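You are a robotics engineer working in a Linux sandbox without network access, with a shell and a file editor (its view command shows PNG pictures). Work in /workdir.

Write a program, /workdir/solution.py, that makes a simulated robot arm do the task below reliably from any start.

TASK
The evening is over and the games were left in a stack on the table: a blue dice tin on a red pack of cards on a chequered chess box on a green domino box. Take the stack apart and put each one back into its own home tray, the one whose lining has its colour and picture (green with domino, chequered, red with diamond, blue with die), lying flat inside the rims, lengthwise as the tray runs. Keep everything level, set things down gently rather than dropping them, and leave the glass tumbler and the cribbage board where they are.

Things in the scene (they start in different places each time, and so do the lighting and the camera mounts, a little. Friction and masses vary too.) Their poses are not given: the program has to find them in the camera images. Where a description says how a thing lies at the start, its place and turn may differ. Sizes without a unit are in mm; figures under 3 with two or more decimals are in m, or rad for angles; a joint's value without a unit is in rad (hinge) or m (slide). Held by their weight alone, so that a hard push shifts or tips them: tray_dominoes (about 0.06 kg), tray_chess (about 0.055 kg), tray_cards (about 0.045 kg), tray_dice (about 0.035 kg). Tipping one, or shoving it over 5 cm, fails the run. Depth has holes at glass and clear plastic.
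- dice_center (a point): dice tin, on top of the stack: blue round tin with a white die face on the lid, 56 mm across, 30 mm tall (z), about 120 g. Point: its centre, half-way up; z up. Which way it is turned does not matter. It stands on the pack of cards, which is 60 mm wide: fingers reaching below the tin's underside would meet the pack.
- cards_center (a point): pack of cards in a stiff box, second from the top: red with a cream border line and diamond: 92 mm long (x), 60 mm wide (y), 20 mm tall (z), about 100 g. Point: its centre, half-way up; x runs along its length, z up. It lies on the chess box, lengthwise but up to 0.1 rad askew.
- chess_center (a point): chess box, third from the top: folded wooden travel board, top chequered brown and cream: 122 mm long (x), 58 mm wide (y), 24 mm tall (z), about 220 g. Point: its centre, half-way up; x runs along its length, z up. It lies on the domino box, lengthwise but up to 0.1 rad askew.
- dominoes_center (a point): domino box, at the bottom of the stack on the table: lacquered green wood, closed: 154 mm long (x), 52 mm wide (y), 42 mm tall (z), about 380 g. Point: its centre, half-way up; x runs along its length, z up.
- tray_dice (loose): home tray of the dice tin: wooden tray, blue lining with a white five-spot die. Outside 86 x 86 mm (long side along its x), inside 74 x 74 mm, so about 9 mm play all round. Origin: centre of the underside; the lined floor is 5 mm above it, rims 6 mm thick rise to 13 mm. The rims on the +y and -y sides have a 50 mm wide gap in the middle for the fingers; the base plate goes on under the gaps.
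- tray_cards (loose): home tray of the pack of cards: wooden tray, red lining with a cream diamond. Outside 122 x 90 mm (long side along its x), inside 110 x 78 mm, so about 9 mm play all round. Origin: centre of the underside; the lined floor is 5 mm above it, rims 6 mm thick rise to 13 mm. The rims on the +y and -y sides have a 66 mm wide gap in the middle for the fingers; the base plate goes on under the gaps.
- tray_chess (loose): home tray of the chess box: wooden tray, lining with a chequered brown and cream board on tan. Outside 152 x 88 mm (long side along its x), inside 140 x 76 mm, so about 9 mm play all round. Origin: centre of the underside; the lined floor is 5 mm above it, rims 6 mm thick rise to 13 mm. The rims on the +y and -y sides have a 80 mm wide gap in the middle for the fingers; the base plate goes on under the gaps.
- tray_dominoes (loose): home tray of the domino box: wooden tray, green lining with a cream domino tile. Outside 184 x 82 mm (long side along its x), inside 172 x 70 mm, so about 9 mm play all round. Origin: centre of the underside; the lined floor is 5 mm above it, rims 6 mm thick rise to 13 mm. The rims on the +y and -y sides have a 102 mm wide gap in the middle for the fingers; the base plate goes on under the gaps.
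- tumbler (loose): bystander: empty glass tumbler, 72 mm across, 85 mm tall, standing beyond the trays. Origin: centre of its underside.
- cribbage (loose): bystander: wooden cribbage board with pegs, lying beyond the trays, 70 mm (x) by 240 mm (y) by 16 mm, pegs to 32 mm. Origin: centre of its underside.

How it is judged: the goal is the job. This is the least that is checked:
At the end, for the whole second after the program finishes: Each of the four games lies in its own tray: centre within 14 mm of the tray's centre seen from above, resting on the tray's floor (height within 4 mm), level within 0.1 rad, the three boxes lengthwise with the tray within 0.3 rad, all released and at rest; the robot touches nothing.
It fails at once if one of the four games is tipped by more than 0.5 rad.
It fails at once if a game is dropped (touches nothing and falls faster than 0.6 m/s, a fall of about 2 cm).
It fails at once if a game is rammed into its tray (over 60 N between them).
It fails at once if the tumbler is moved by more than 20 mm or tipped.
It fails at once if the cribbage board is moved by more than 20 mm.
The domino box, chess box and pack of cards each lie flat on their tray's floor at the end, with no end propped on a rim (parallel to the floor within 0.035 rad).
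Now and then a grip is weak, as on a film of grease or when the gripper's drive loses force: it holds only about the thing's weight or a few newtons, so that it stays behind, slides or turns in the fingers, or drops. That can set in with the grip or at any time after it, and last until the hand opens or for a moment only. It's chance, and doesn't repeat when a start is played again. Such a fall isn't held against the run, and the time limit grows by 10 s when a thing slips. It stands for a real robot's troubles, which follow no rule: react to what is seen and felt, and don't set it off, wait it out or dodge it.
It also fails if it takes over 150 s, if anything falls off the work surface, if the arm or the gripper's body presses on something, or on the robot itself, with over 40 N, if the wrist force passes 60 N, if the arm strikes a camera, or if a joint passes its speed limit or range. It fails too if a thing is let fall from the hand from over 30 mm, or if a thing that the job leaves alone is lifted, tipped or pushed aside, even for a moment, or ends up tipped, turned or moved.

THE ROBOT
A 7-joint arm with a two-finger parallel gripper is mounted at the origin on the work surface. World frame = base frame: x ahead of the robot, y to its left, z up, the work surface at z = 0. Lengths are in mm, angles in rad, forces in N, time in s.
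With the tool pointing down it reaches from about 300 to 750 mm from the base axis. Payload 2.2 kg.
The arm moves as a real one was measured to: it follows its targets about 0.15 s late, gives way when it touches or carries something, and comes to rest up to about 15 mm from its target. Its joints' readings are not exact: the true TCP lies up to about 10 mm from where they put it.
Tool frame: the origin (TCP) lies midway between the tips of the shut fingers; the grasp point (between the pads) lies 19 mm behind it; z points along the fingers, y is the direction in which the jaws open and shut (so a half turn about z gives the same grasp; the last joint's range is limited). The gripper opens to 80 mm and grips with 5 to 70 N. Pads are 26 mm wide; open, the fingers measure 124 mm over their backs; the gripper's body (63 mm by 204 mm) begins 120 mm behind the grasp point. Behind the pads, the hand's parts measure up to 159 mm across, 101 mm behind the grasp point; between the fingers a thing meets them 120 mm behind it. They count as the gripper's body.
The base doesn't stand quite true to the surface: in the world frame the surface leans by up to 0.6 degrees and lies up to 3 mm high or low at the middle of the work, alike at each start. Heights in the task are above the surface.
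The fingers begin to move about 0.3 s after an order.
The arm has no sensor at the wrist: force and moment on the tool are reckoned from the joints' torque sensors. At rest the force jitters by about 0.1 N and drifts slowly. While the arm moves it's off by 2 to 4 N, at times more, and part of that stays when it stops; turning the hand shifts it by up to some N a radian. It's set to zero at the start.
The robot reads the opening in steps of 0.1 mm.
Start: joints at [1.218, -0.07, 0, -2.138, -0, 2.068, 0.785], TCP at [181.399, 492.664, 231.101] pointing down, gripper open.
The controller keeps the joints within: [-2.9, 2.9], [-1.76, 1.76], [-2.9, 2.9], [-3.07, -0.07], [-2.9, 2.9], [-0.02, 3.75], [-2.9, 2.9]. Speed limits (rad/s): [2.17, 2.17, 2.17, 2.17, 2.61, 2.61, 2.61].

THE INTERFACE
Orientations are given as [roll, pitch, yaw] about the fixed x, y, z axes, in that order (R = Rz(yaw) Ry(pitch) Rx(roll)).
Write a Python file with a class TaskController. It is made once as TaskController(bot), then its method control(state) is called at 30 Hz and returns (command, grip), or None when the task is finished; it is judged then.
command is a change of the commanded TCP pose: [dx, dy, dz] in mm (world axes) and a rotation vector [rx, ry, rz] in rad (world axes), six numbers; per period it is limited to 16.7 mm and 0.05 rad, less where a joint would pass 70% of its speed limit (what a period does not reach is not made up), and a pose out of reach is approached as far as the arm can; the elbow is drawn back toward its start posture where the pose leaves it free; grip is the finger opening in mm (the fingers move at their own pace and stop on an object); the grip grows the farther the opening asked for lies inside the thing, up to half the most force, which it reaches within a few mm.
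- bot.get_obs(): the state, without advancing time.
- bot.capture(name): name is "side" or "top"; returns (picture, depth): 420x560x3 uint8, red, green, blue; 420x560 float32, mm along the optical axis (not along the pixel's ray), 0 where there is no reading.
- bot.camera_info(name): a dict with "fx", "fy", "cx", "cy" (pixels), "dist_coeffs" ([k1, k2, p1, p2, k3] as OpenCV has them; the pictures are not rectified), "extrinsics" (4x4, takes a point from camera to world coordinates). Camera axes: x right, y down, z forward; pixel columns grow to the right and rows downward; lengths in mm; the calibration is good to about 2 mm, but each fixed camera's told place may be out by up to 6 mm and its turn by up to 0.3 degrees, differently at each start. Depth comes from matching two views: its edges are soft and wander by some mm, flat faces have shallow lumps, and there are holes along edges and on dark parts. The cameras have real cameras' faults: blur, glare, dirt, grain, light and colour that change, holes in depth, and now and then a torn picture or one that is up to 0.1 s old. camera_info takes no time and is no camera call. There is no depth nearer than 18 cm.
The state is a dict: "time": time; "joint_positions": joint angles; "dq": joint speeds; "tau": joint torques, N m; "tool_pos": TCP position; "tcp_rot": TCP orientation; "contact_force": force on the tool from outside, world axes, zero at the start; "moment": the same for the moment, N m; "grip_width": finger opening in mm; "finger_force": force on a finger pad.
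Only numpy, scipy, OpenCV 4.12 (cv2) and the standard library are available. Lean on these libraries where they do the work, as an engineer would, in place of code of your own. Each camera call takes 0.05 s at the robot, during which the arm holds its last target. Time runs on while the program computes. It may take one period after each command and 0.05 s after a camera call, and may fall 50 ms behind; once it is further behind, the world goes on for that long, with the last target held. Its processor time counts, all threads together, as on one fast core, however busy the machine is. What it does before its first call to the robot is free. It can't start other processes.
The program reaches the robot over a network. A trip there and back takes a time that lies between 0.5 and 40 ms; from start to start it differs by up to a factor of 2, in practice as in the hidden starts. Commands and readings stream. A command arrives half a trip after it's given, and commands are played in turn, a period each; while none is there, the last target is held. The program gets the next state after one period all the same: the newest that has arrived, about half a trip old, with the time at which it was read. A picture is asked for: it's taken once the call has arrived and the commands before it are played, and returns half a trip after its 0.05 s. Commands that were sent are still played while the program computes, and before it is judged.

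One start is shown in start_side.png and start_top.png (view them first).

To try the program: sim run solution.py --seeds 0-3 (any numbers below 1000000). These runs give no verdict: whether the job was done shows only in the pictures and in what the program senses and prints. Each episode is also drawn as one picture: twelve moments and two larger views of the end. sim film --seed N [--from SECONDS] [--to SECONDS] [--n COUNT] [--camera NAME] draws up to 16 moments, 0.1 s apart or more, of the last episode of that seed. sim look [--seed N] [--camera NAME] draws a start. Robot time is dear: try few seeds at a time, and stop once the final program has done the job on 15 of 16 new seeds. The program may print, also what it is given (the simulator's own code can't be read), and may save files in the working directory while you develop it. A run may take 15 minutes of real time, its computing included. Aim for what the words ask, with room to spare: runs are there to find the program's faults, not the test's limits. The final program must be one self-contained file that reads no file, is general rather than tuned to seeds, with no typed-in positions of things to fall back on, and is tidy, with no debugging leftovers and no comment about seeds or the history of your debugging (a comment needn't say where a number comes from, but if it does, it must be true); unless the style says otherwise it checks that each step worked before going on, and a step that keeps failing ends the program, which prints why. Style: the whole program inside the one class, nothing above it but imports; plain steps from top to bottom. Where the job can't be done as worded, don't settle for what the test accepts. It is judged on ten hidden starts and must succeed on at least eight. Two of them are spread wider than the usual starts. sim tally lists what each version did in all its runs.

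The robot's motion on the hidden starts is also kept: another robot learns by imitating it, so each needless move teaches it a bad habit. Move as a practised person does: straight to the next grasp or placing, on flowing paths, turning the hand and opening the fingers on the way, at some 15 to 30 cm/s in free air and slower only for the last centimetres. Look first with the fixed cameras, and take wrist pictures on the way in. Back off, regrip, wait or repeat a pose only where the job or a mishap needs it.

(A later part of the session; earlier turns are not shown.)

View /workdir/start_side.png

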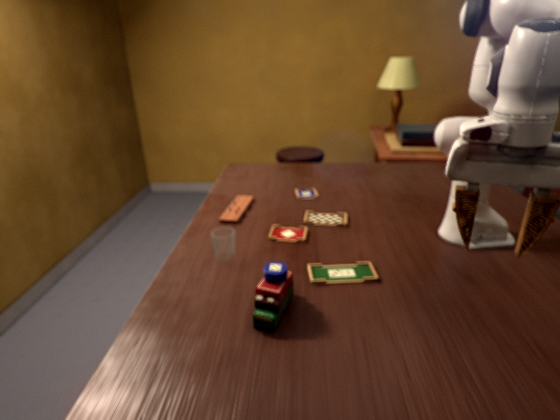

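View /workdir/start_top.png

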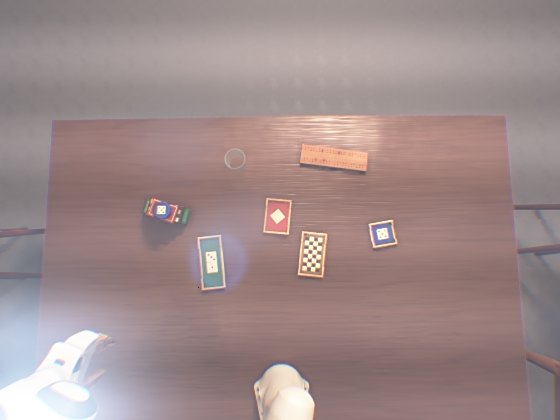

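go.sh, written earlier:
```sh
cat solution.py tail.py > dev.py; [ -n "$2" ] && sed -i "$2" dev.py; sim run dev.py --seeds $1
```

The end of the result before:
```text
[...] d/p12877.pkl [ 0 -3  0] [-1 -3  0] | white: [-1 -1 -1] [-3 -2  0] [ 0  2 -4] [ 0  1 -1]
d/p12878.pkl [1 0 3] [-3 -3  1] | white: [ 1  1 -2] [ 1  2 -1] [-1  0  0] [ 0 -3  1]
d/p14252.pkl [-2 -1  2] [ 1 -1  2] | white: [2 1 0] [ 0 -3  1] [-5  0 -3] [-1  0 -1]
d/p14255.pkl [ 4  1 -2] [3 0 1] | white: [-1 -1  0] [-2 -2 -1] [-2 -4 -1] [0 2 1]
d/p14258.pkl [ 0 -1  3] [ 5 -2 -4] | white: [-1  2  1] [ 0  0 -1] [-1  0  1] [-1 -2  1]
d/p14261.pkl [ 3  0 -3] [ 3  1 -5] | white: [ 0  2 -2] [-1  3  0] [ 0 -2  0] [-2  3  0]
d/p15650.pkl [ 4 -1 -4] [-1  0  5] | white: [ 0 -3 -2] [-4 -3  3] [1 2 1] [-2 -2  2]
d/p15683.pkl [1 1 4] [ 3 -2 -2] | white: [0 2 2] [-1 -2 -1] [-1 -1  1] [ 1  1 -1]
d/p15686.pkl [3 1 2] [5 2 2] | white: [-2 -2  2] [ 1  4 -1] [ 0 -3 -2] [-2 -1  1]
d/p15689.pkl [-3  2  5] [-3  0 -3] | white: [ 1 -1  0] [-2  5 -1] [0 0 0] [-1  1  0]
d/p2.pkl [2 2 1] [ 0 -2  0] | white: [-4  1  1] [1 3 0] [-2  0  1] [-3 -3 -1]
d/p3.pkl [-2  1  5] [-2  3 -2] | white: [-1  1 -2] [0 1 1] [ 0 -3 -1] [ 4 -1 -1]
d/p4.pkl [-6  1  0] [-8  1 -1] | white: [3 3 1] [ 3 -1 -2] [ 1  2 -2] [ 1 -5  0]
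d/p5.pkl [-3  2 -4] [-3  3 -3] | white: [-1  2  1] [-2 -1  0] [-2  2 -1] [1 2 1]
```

```bash
cd /workdir; cat >> tail.py <<'E'
INJECT = False
if INJECT:
    _t=TaskController.travel
    def travel(s,end,load=None,opening=None):
        rng=s.__dict__.setdefault('rng',np.random.default_rng(int(abs(s.games[0].tray.pose[0])*100)))
        drop=load is not None and load.tries==1 and rng.random()<.6; d0=np.linalg.norm(end[:2]-s.goal[:2]); f=rng.uniform(.03,.9); n=0
        g=_t(s,end,load,opening)
        for c in g:
            if drop and np.linalg.norm(end[:2]-s.goal[:2])<f*d0+80:
                for i in range(14):
                    yield c[0],load.size[1]+4
                    c=next(g,None) or s.step(s.goal)
                print('  INJECTED DROP',load.name,s.hand()[:3]); s.held_width=90
                return
            yield c
    TaskController.travel=travel
    _h=TaskController.holding
    TaskController.holding=lambda s: s.held_width<85 and _h(s)
E
sh go.sh 12-15 | grep -v 'drawn\|printed'; sh go.sh 16-19 's/INJECT = False/INJECT = True/' | grep -v 'printed'
```

```text
seed 12: ran (32.82 s, 0.42 s of it while the program computed)
  peaks (forces smoothed over 0.04 s; joint_speed as a share of its limit): {'wrist_N': 12.28, 'joint_speed': 0.38}
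    4.4 pick dice tin err [ 0.8 -0.2 -0.6 -0.2 -0.7 -0.4] w 53.0 F 35.0 off [-5.5  5.7 -4.8]
    8.9   place err [ 1.9 -0.9  1.2  0.2 -0.1 -0.9] off [ 0.1 14.3 -4.5]
          CHECK dice tin home [ 2.2 -2.2  0. ] 0.91 bias [ 0.4 -0.3]
    13.2 pick pack of cards err [ 0.6  0.6 -0.5  0.3  0.2 -0.2] w 57.7 F 34.9 off [-5.5  5.9 -4.8]
    16.9   place err [ 2.1  0.2  5.7 -0.  -0.7 -1.2] off [-3.7 -0.9 -4.8]
          CHECK pack of cards home [ 1.2  0.8 -1.2] 0.83 bias [ 0.6 -0.2]
    20.1 pick chess box err [ 0.1 -0.2 -0.9  0.1 -0.5 -0.5] w 55.2 F 35.0 off [-5.   5.9 -4.9]
    23.2   place err [ 0.5  0.7  0.6 -0.1 -0.1 -0.5] off [-4.9  3.4 -5.1]
          CHECK chess box home [-0.3  0.2  0.1] 0.83 bias [ 0.6 -0.2]
    26.3 pick domino box err [ 0.3  0.1  0.   0.5 -0.3 -0.6] w 49.8 F 35.0 off [-4.8  6.  -4.9]
    29.6   place err [ 0.8 -0.1 -0.2  0.  -0.4 -0.5] off [-3.3 10.3 -4.8]
          CHECK domino box home [ 0.6 -1.6 -0.3] 0.8 bias [ 0.6 -0.5]
    All four games lie in their trays.
    log 7815
seed 13: ran (35.88 s, 0.63 s of it while the program computed)
  peaks (forces smoothed over 0.04 s; joint_speed as a share of its limit): {'wrist_N': 5.93, 'joint_speed': 0.51}
    6.4 pick dice tin err [ 1.8 -1.2 -2.3  0.   0.2 -0.6] w 53.3 F 35.0 off [ 1.3  9.4 -2.3]
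    9.7   place err [ 0.2  0.4  0.2  0.3 -0.  -0.6] off [-2.   6.4 -2.2]
          CHECK dice tin home [ 0.5 -0.4  0. ] 0.87 bias [-0.   0.1]
    13.3 pick pack of cards err [ 1.6  0.1 -0.5  0.4  0.3 -0.7] w 57.8 F 35.0 off [ 1.5  9.1 -2.3]
    17.0   place err [ 1.  -0.8  0.9  0.2 -0.9 -0.7] off [-2.4  5.5 -1.9]
          CHECK pack of cards home [0.6 0.2 1.1] 0.86 bias [0.  0.3]
    20.7 pick chess box err [ 1.6  0.5 -0.4  0.2  0.3 -0.8] w 55.9 F 35.0 off [ 1.4  9.1 -2.3]
    23.9   place err [ 0.3  0.  -0.4  0.3  0.1 -0.8] off [ 0.7  7.4 -2.3]
    27.4 pick domino box err [ 0.4 -0.9  0.2  0.5 -0.6 -0.2] w 50.0 F 35.0 off [ 1.5  9.2 -2.4]
          CHECK chess box home [-1.3  0.6  0.3] 0.85 bias [-0.   0.2]
    32.5   place err [ 1.   0.6  1.7  0.3 -0.2 -0.5] off [-2.6  0.1 -2.3]
          CHECK domino box home [0.1 3.3 0.3] 0.86 bias [0.8 0.4]
    All four games lie in their trays.
    log 7818
seed 14: ran (33.57 s, 0.56 s of it while the program computed)
  peaks (forces smoothed over 0.04 s; joint_speed as a share of its limit): {'wrist_N': 5.08, 'joint_speed': 0.53}
    4.8 pick dice tin err [ 1.2  0.  -0.3 -0.1 -0.4 -0.3] w 53.0 F 35.0 off [-9.7  7.4 -3.9]
    8.2   place err [ 0.1  1.   1.3  0.2 -0.1 -0.5] off [-11.1   3.3  -3.7]
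          CHECK dice tin home [1.1 2.1 0. ] 0.86 bias [0.2 0.1]
    11.7 pick pack of cards err [ 0.7  0.5 -0.6  0.6 -0.1 -0.3] w 57.8 F 34.9 off [-9.4  7.3 -3.7]
    15.1   place err [ 0.7 -0.5 -0.4 -0.4 -0.3 -0.5] off [-6.7 10.4 -3.7]
          CHECK pack of cards home [ 0.4 -1.5 -1.1] 0.82 bias [ 0.2 -0.2]
    18.3 pick chess box err [ 0.6  0.1 -0.6  1.   0.3 -0.3] w 55.9 F 34.9 off [-9.3  7.4 -3.8]
    22.0   place err [ 2.   0.7  0.3 -0.1  0.5 -0.7] off [-7.7 10.6 -3.7]
          CHECK chess box home [ 1.9  1.4 -0.5] 0.79 bias [ 0.3 -0.2]
    25.7 pick domino box err [ 0.5 -0.1 -0.3  0.9  0.  -0.4] w 50.0 F 35.0 off [-9.2  7.2 -3.9]
    29.8   place err [ 2.2  0.   0.4  0.1  0.4 -1. ] off [-3.1 13.2 -3.8]
          CHECK domino box home [ 6.2 -0.5  3.4] 0.82 bias [ 0.8 -0.3]
    All four games lie in their trays.
    log 7817
seed 15: ran (33.95 s, 0.68 s of it while the program computed)
  peaks (forces smoothed over 0.04 s; joint_speed as a share of its limit): {'wrist_N': 5.93, 'joint_speed': 0.5}
    5.4 pick dice tin err [ 1.8  0.8 -0.7  0.1  0.6 -0.5] w 53.0 F 35.0 off [-7.4  8.6 -6.6]
    8.9   place err [ 0.6  1.4  1.6  0.1  0.3 -0.5] off [-8.6 -1.1 -6.2]
          CHECK dice tin home [2.  1.4 0. ] 0.86 bias [ 0.1 -0.2]
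    12.6 pick pack of cards err [ 0.7  0.4 -0.9 -0.   0.1 -0.1] w 57.7 F 35.0 off [-7.4  8.4 -6.3]
    16.0   place err [ 1.1  0.4  0.8 -0.   0.2 -0.7] off [-6.6 10.  -6.4]
          CHECK pack of cards home [ 1.1  2.2 -0.4] 0.84 bias [-0.6  0.2]
    19.5 pick chess box err [-0.6  0.1 -0.1 -0.4 -0.5 -0.1] w 55.7 F 35.0 off [-7.4  8.1 -6.5]
    22.8   place err [ 0.8  0.8  0.3  0.   0.1 -0.7] off [-8.8  3.  -6.4]
    26.3 pick domino box err [ 0.2  0.4 -0.3 -0.1  0.  -0.2] w 50.0 F 35.0 off [-8.   8.4 -6.4]
          CHECK chess box home [ 0.1 -0.7 -0.2] 0.84 bias [-0.7 -0.1]
    30.2   place err [ 1.3 -0.4  1.2  0.1  0.1 -0.8] off [-1.6 14.9 -6.4]
          CHECK domino box home [ 1.4 -0.3  1.3] 0.86 bias [-0.7  0. ]
    All four games lie in their trays.
    log 7819
4 run
seed 16: ran (59.7 s, 1.02 s of it while the program computed)
  peaks (forces smoothed over 0.04 s; joint_speed as a share of its limit): {'wrist_N': 6.64, 'joint_speed': 0.5}
    5.2 pick dice tin err [ 1.8  0.1 -0.9  0.4  0.2 -0.3] w 53.2 F 35.0 off [-8.7 -0.  -1.7]
      INJECTED DROP dice tin [496.4 359.9  66.8]
    The dice tin slipped from the fingers; looking for it.
          CHECK dice tin away [ 31.2 -69.5  -0. ] 0.84 bias [0. 0.]
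    13.0 pick dice tin err [ 1.7  0.4 -1.6 -0.2 -0.1 -0.2] w 52.2 F 34.6 off [-8.6 -4.5 -1.9]
    16.2   place err [ 1.2 -1.8  3.5  1.1 -0.7 -0.8] off [-8.9 -3.9 -3.9]
          CHECK dice tin home [-0.9 -0.5  0. ] 0.85 bias [0.4 0.4]
    20.1 pick pack of cards err [ 2.3 -3.2  1.2  0.4 -0.2 -0.5] w 57.0 F 35.0 off [-8.3  0.  -2.2]
    23.3   place err [ 1.9 -1.7 -0.4  0.5  0.6 -0.8] off [-9.5 -2.1 -2.9]
    26.5 pick chess box err [ 1.9 -2.6  1.1  0.4 -0.2 -0.5] w 55.3 F 35.0 off [-8.1  0.2 -2.2]
      INJECTED DROP chess box [607.6  60.8  61.4]
    The chess box slipped from the fingers; looking for it.
          CHECK dice tin home [-0.4 -2.  -0. ] 0.85 bias [0.4 0.4]
          CHECK chess box away [208.3 280.4  91.1] 0.86 bias [0.4 0.4]
    32.3 pick chess box err [ 3.9 -1.5  1.1  0.9  0.2 -0.4] w 55.3 F 35.0 off [-8.1  0.1 -2.2]
          CHECK pack of cards home [ 1.1 -5.2  0.6] 0.8 bias [ 0.4 -0.1]
    36.7   place err [ 2.  -1.   0.5  0.5 -0.  -0.6] off [-5.9  1.7 -2.1]
          CHECK chess box home [ 1.2 -1.6 -0. ] 0.87 bias [ 0.3 -0.1]
    40.2 pick domino box err [ 3.4 -2.4  0.5  0.7 -0.8 -0.5] w 49.9 F 35.0 off [-8.2 -0.6 -2.2]
      INJECTED DROP domino box [610.8  62.8  36.3]
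    The domino box slipped from the fingers; looking for it.
          CHECK dice tin home [-0.3 -2.3 -0. ] 0.85 bias [ 0.3 -0.1]
          CHECK pack of cards home [ 1.  -5.4  1. ] 0.78 bias [ 0.3 -0.1]
          CHECK chess box home [ 1.3 -1.7  0.5] 0.87 bias [ 0.3 -0.1]
          CHECK domino box away [198.8 426.8  81.1] 0.89 bias [ 0.3 -0.1]
    46.1 pick domino box err [ 4.7  1.2 -0.7  1.4  0.3 -0.5] w 50.5 F 34.6 off [-8.2 -0.7 -2.1]
    The domino box slipped from the fingers; looking for it.
          CHECK dice tin home [-0.1 -2.4 -0. ] 0.86 bias [ 0.3 -0.1]
          CHECK pack of cards home [ 0.9 -5.3  0.8] 0.77 bias [ 0.3 -0.1]
          CHECK chess box home [ 1.3 -1.7  0.5] 0.87 bias [ 0.3 -0.1]
          CHECK domino box away [208.8 416.8  81.8] 0.88 bias [ 0.3 -0.1]
    52.1 pick domino box err [ 4.3  0.5 -0.3  1.4  0.  -0.5] w 49.9 F 35.0 off [-8.2 -0.7 -2.2]
    55.8   place err [ 4.9 -0.8  1.7  0.9  0.1 -0.9] off [-5.1  0.9 -1.7]
          CHECK domino box home [ 4.5 -2.2 -0.6] 0.89 bias [ 0.4 -0.1]
    All four games lie in their trays.
    log 14106
seed 17: ran (44.67 s, 0.84 s of it while the program computed)
  peaks (forces smoothed over 0.04 s; joint_speed as a share of its limit): {'wrist_N': 10.33, 'joint_speed': 0.39}
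    5.2 pick dice tin err [ 1.4  1.2 -0.3  0.1  0.4 -0.2] w 53.0 F 35.0 off [-13.6   9.1  -5.3]
    8.5   place err [ 1.  -0.4 -0.3 -0.  -0.4 -0.5] off [-10.1  13.   -5.1]
          CHECK dice tin home [ 0.5 -1.8  0. ] 0.87 bias [ 0.1 -0.7]
    11.9 pick pack of cards err [ 1.  -0.9 -0.2  0.4 -0.3 -0.2] w 57.8 F 34.9 off [-13.5   9.3  -5.1]
      INJECTED DROP pack of cards [570.7  76.3  83.8]
    The pack of cards slipped from the fingers; looking for it.
          CHECK dice tin home [ 1.1 -2.4 -0. ] 0.88 bias [ 0.1 -0.7]
          CHECK pack of cards away [ 188.5 -330.1  -43.5] 0.76 bias [ 0.1 -0.7]
    17.6 pick pack of cards err [ 1.3 -1.7 -0.1 -0.2 -0.4 -0.1] w 57.7 F 35.0 off [-13.2   8.4  -5.2]
    21.3   place err [ 1.9 -0.9  1.4 -0.1 -0.3 -0.8] off [-13.1   2.   -5.3]
          CHECK pack of cards home [ 2.6 -0.1  0.3] 0.74 bias [ 0.2 -0.6]
    24.9 pick chess box err [ 1.4 -1.  -0.1  0.3  0.3 -0.1] w 55.8 F 35.0 off [-13.2   8.4  -5.4]
    28.2   place err [ 2.9 -0.6  4.5 -0.1 -0.7 -0.8] off [-13.3   5.3  -5.5]
    31.3 pick domino box err [ 0.5 -0.6  0.2 -0.1  0.6 -0.2] w 49.8 F 35.0 off [-13.1   8.4  -5.4]
      INJECTED DROP domino box [573.   77.2  32.7]
    The domino box slipped from the fingers; looking for it.
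          CHECK dice tin home [ 1.1 -2.5  0. ] 0.88 bias [ 0.2 -0.6]
          CHECK pack of cards home [ 2.6 -0.1  0.8] 0.73 bias [ 0.2 -0.6]
          CHECK domino box away [ 74.6 458.6 -97.8] 0.87 bias [ 0.2 -0.6]
    37.0 pick domino box err [ 1.8  0.1 -0.7 -1.4  0.  -0.1] w 49.8 F 35.0 off [-13.2   8.4  -5.4]
          CHECK chess box home [2.8 0.6 0.3] 0.79 bias [ 0.3 -0.5]
    40.9   place err [ 2.7 -0.8  1.5 -1.3 -0.1 -0.4] off [-9.8 14.  -4.5]
          CHECK domino box home [6.3 2.3 5.3] 0.79 bias [-0.4  0.7]
    All four games lie in their trays.
    log 14108
seed 18: ran (16.19 s, 0.99 s of it while the program computed)
  peaks (forces smoothed over 0.04 s; joint_speed as a share of its limit): {'wrist_N': 4.64, 'joint_speed': 0.29}
    6.2 pick dice tin err [ 2.2 -0.3 -1.6  0.4  0.3 -0.6] w 53.0 F 35.0 off [-2.5 11.  -5.3]
      INJECTED DROP dice tin [543.6 -49.2 102. ]
    The dice tin slipped from the fingers; looking for it.
    Stopped: the dice tin was not found lying face up after it slipped
    log 14107
seed 19: ran (71.36 s, 0.88 s of it while the program computed)
  peaks (forces smoothed over 0.04 s; joint_speed as a share of its limit): {'wrist_N': 10.58, 'joint_speed': 0.46}
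    6.8 pick dice tin err [ 1.8 -0.8 -2.   0.   0.3 -0.6] w 53.2 F 35.0 off [ 4.2 15.4 -5.8]
      INJECTED DROP dice tin [491.7 269.4  48.7]
    The dice tin slipped from the fingers; looking for it.
          CHECK dice tin away [-22.1 -67.8  -0. ] 0.87 bias [0. 0.]
    16.1 pick dice tin err [-0.2 -2.1  1.3 -0.5 -0.8 -0.8] w 52.9 F 34.9 off [-0.2  7.2 -5.5]
    19.1   place err [ 2.3  0.4  4.2  0.2  0.6 -0.8] off [-4.   4.1 -4.6]
          CHECK dice tin home [2.8 0.1 0. ] 0.82 bias [0.  0.1]
    25.0 pick pack of cards err [ 0.7 -1.5  0.5  0.2  0.3 -0.8] w 57.7 F 35.0 off [ 4.2 15.4 -5.5]
      INJECTED DROP pack of cards [ 545.2 -219.6   81.7]
    The pack of cards slipped from the fingers; looking for it.
          CHECK dice tin home [ 2.8 -1.3  0. ] 0.83 bias [0.  0.1]
          CHECK pack of cards away [  19.7 -308.2  -26.2] 0.93 bias [0.  0.1]
    33.5 pick pack of cards err [-2.6 -1.1  2.8  0.3  0.3 -0.5] w 57.8 F 34.9 off [ 2.  13.9 -5.4]
    38.8   place err [ 2.  -1.6 -0.3 -0.2 -0.2 -0.9] off [-3.   7.6 -4.5]
          CHECK pack of cards home [ 0.5 -3.4 -1.5] 0.88 bias [ 0.  -0.3]
    44.7 pick chess box err [-1.  -1.7  1.1  0.4  0.3 -0.7] w 55.8 F 34.9 off [ 4.1 15.3 -5. ]
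    49.4   place err [ 1.1 -2.1  0.   0.  -0.5 -0.3] off [ 1.6 12.5 -4.5]
          CHECK chess box home [ 0.7 -3.5  0. ] 0.81 bias [ 0.4 -0.6]
    54.5 pick domino box err [ 0.1 -2.2  2.2  0.4  0.1 -1. ] w 50.1 F 34.9 off [ 3.8 15.  -5. ]
      INJECTED DROP domino box [ 566.8 -136.4   65.6]
    The domino box slipped from the fingers; looking for it.
          CHECK dice tin home [ 2.6 -1.3  0. ] 0.83 bias [ 0.4 -0.6]
          CHECK pack of cards home [ 0.3 -4.4 -1.2] 0.87 bias [ 0.4 -0.6]
          CHECK chess box home [ 1.  -3.3  0.7] 0.88 bias [ 0.4 -0.6]
          CHECK domino box away [  1.4 -66.   -1.3] 0.75 bias [ 0.4 -0.6]
    63.5 pick domino box err [ 1.1 -3.6  1.8  0.1 -0.3 -0.8] w 50.3 F 34.8 off [-0.1 11.6 -4.5]
    67.9   place err [ 2.  -2.1  3.9  0.3 -0.5 -1. ] off [-0.4 10.5 -4. ]
          CHECK domino box home [ 2.4 -2.4  1.1] 0.75 bias [ 0.4 -0.6]
    All four games lie in their trays.
    log 14109
seed 16 drawn, picture: /workdir/pics/film_45_16.png
seed 17 drawn, picture: /workdir/pics/film_45_17.png
seed 18 drawn, picture: /workdir/pics/film_45_18.png
seed 19 drawn, picture: /workdir/pics/film_45_19.png
4 run
```

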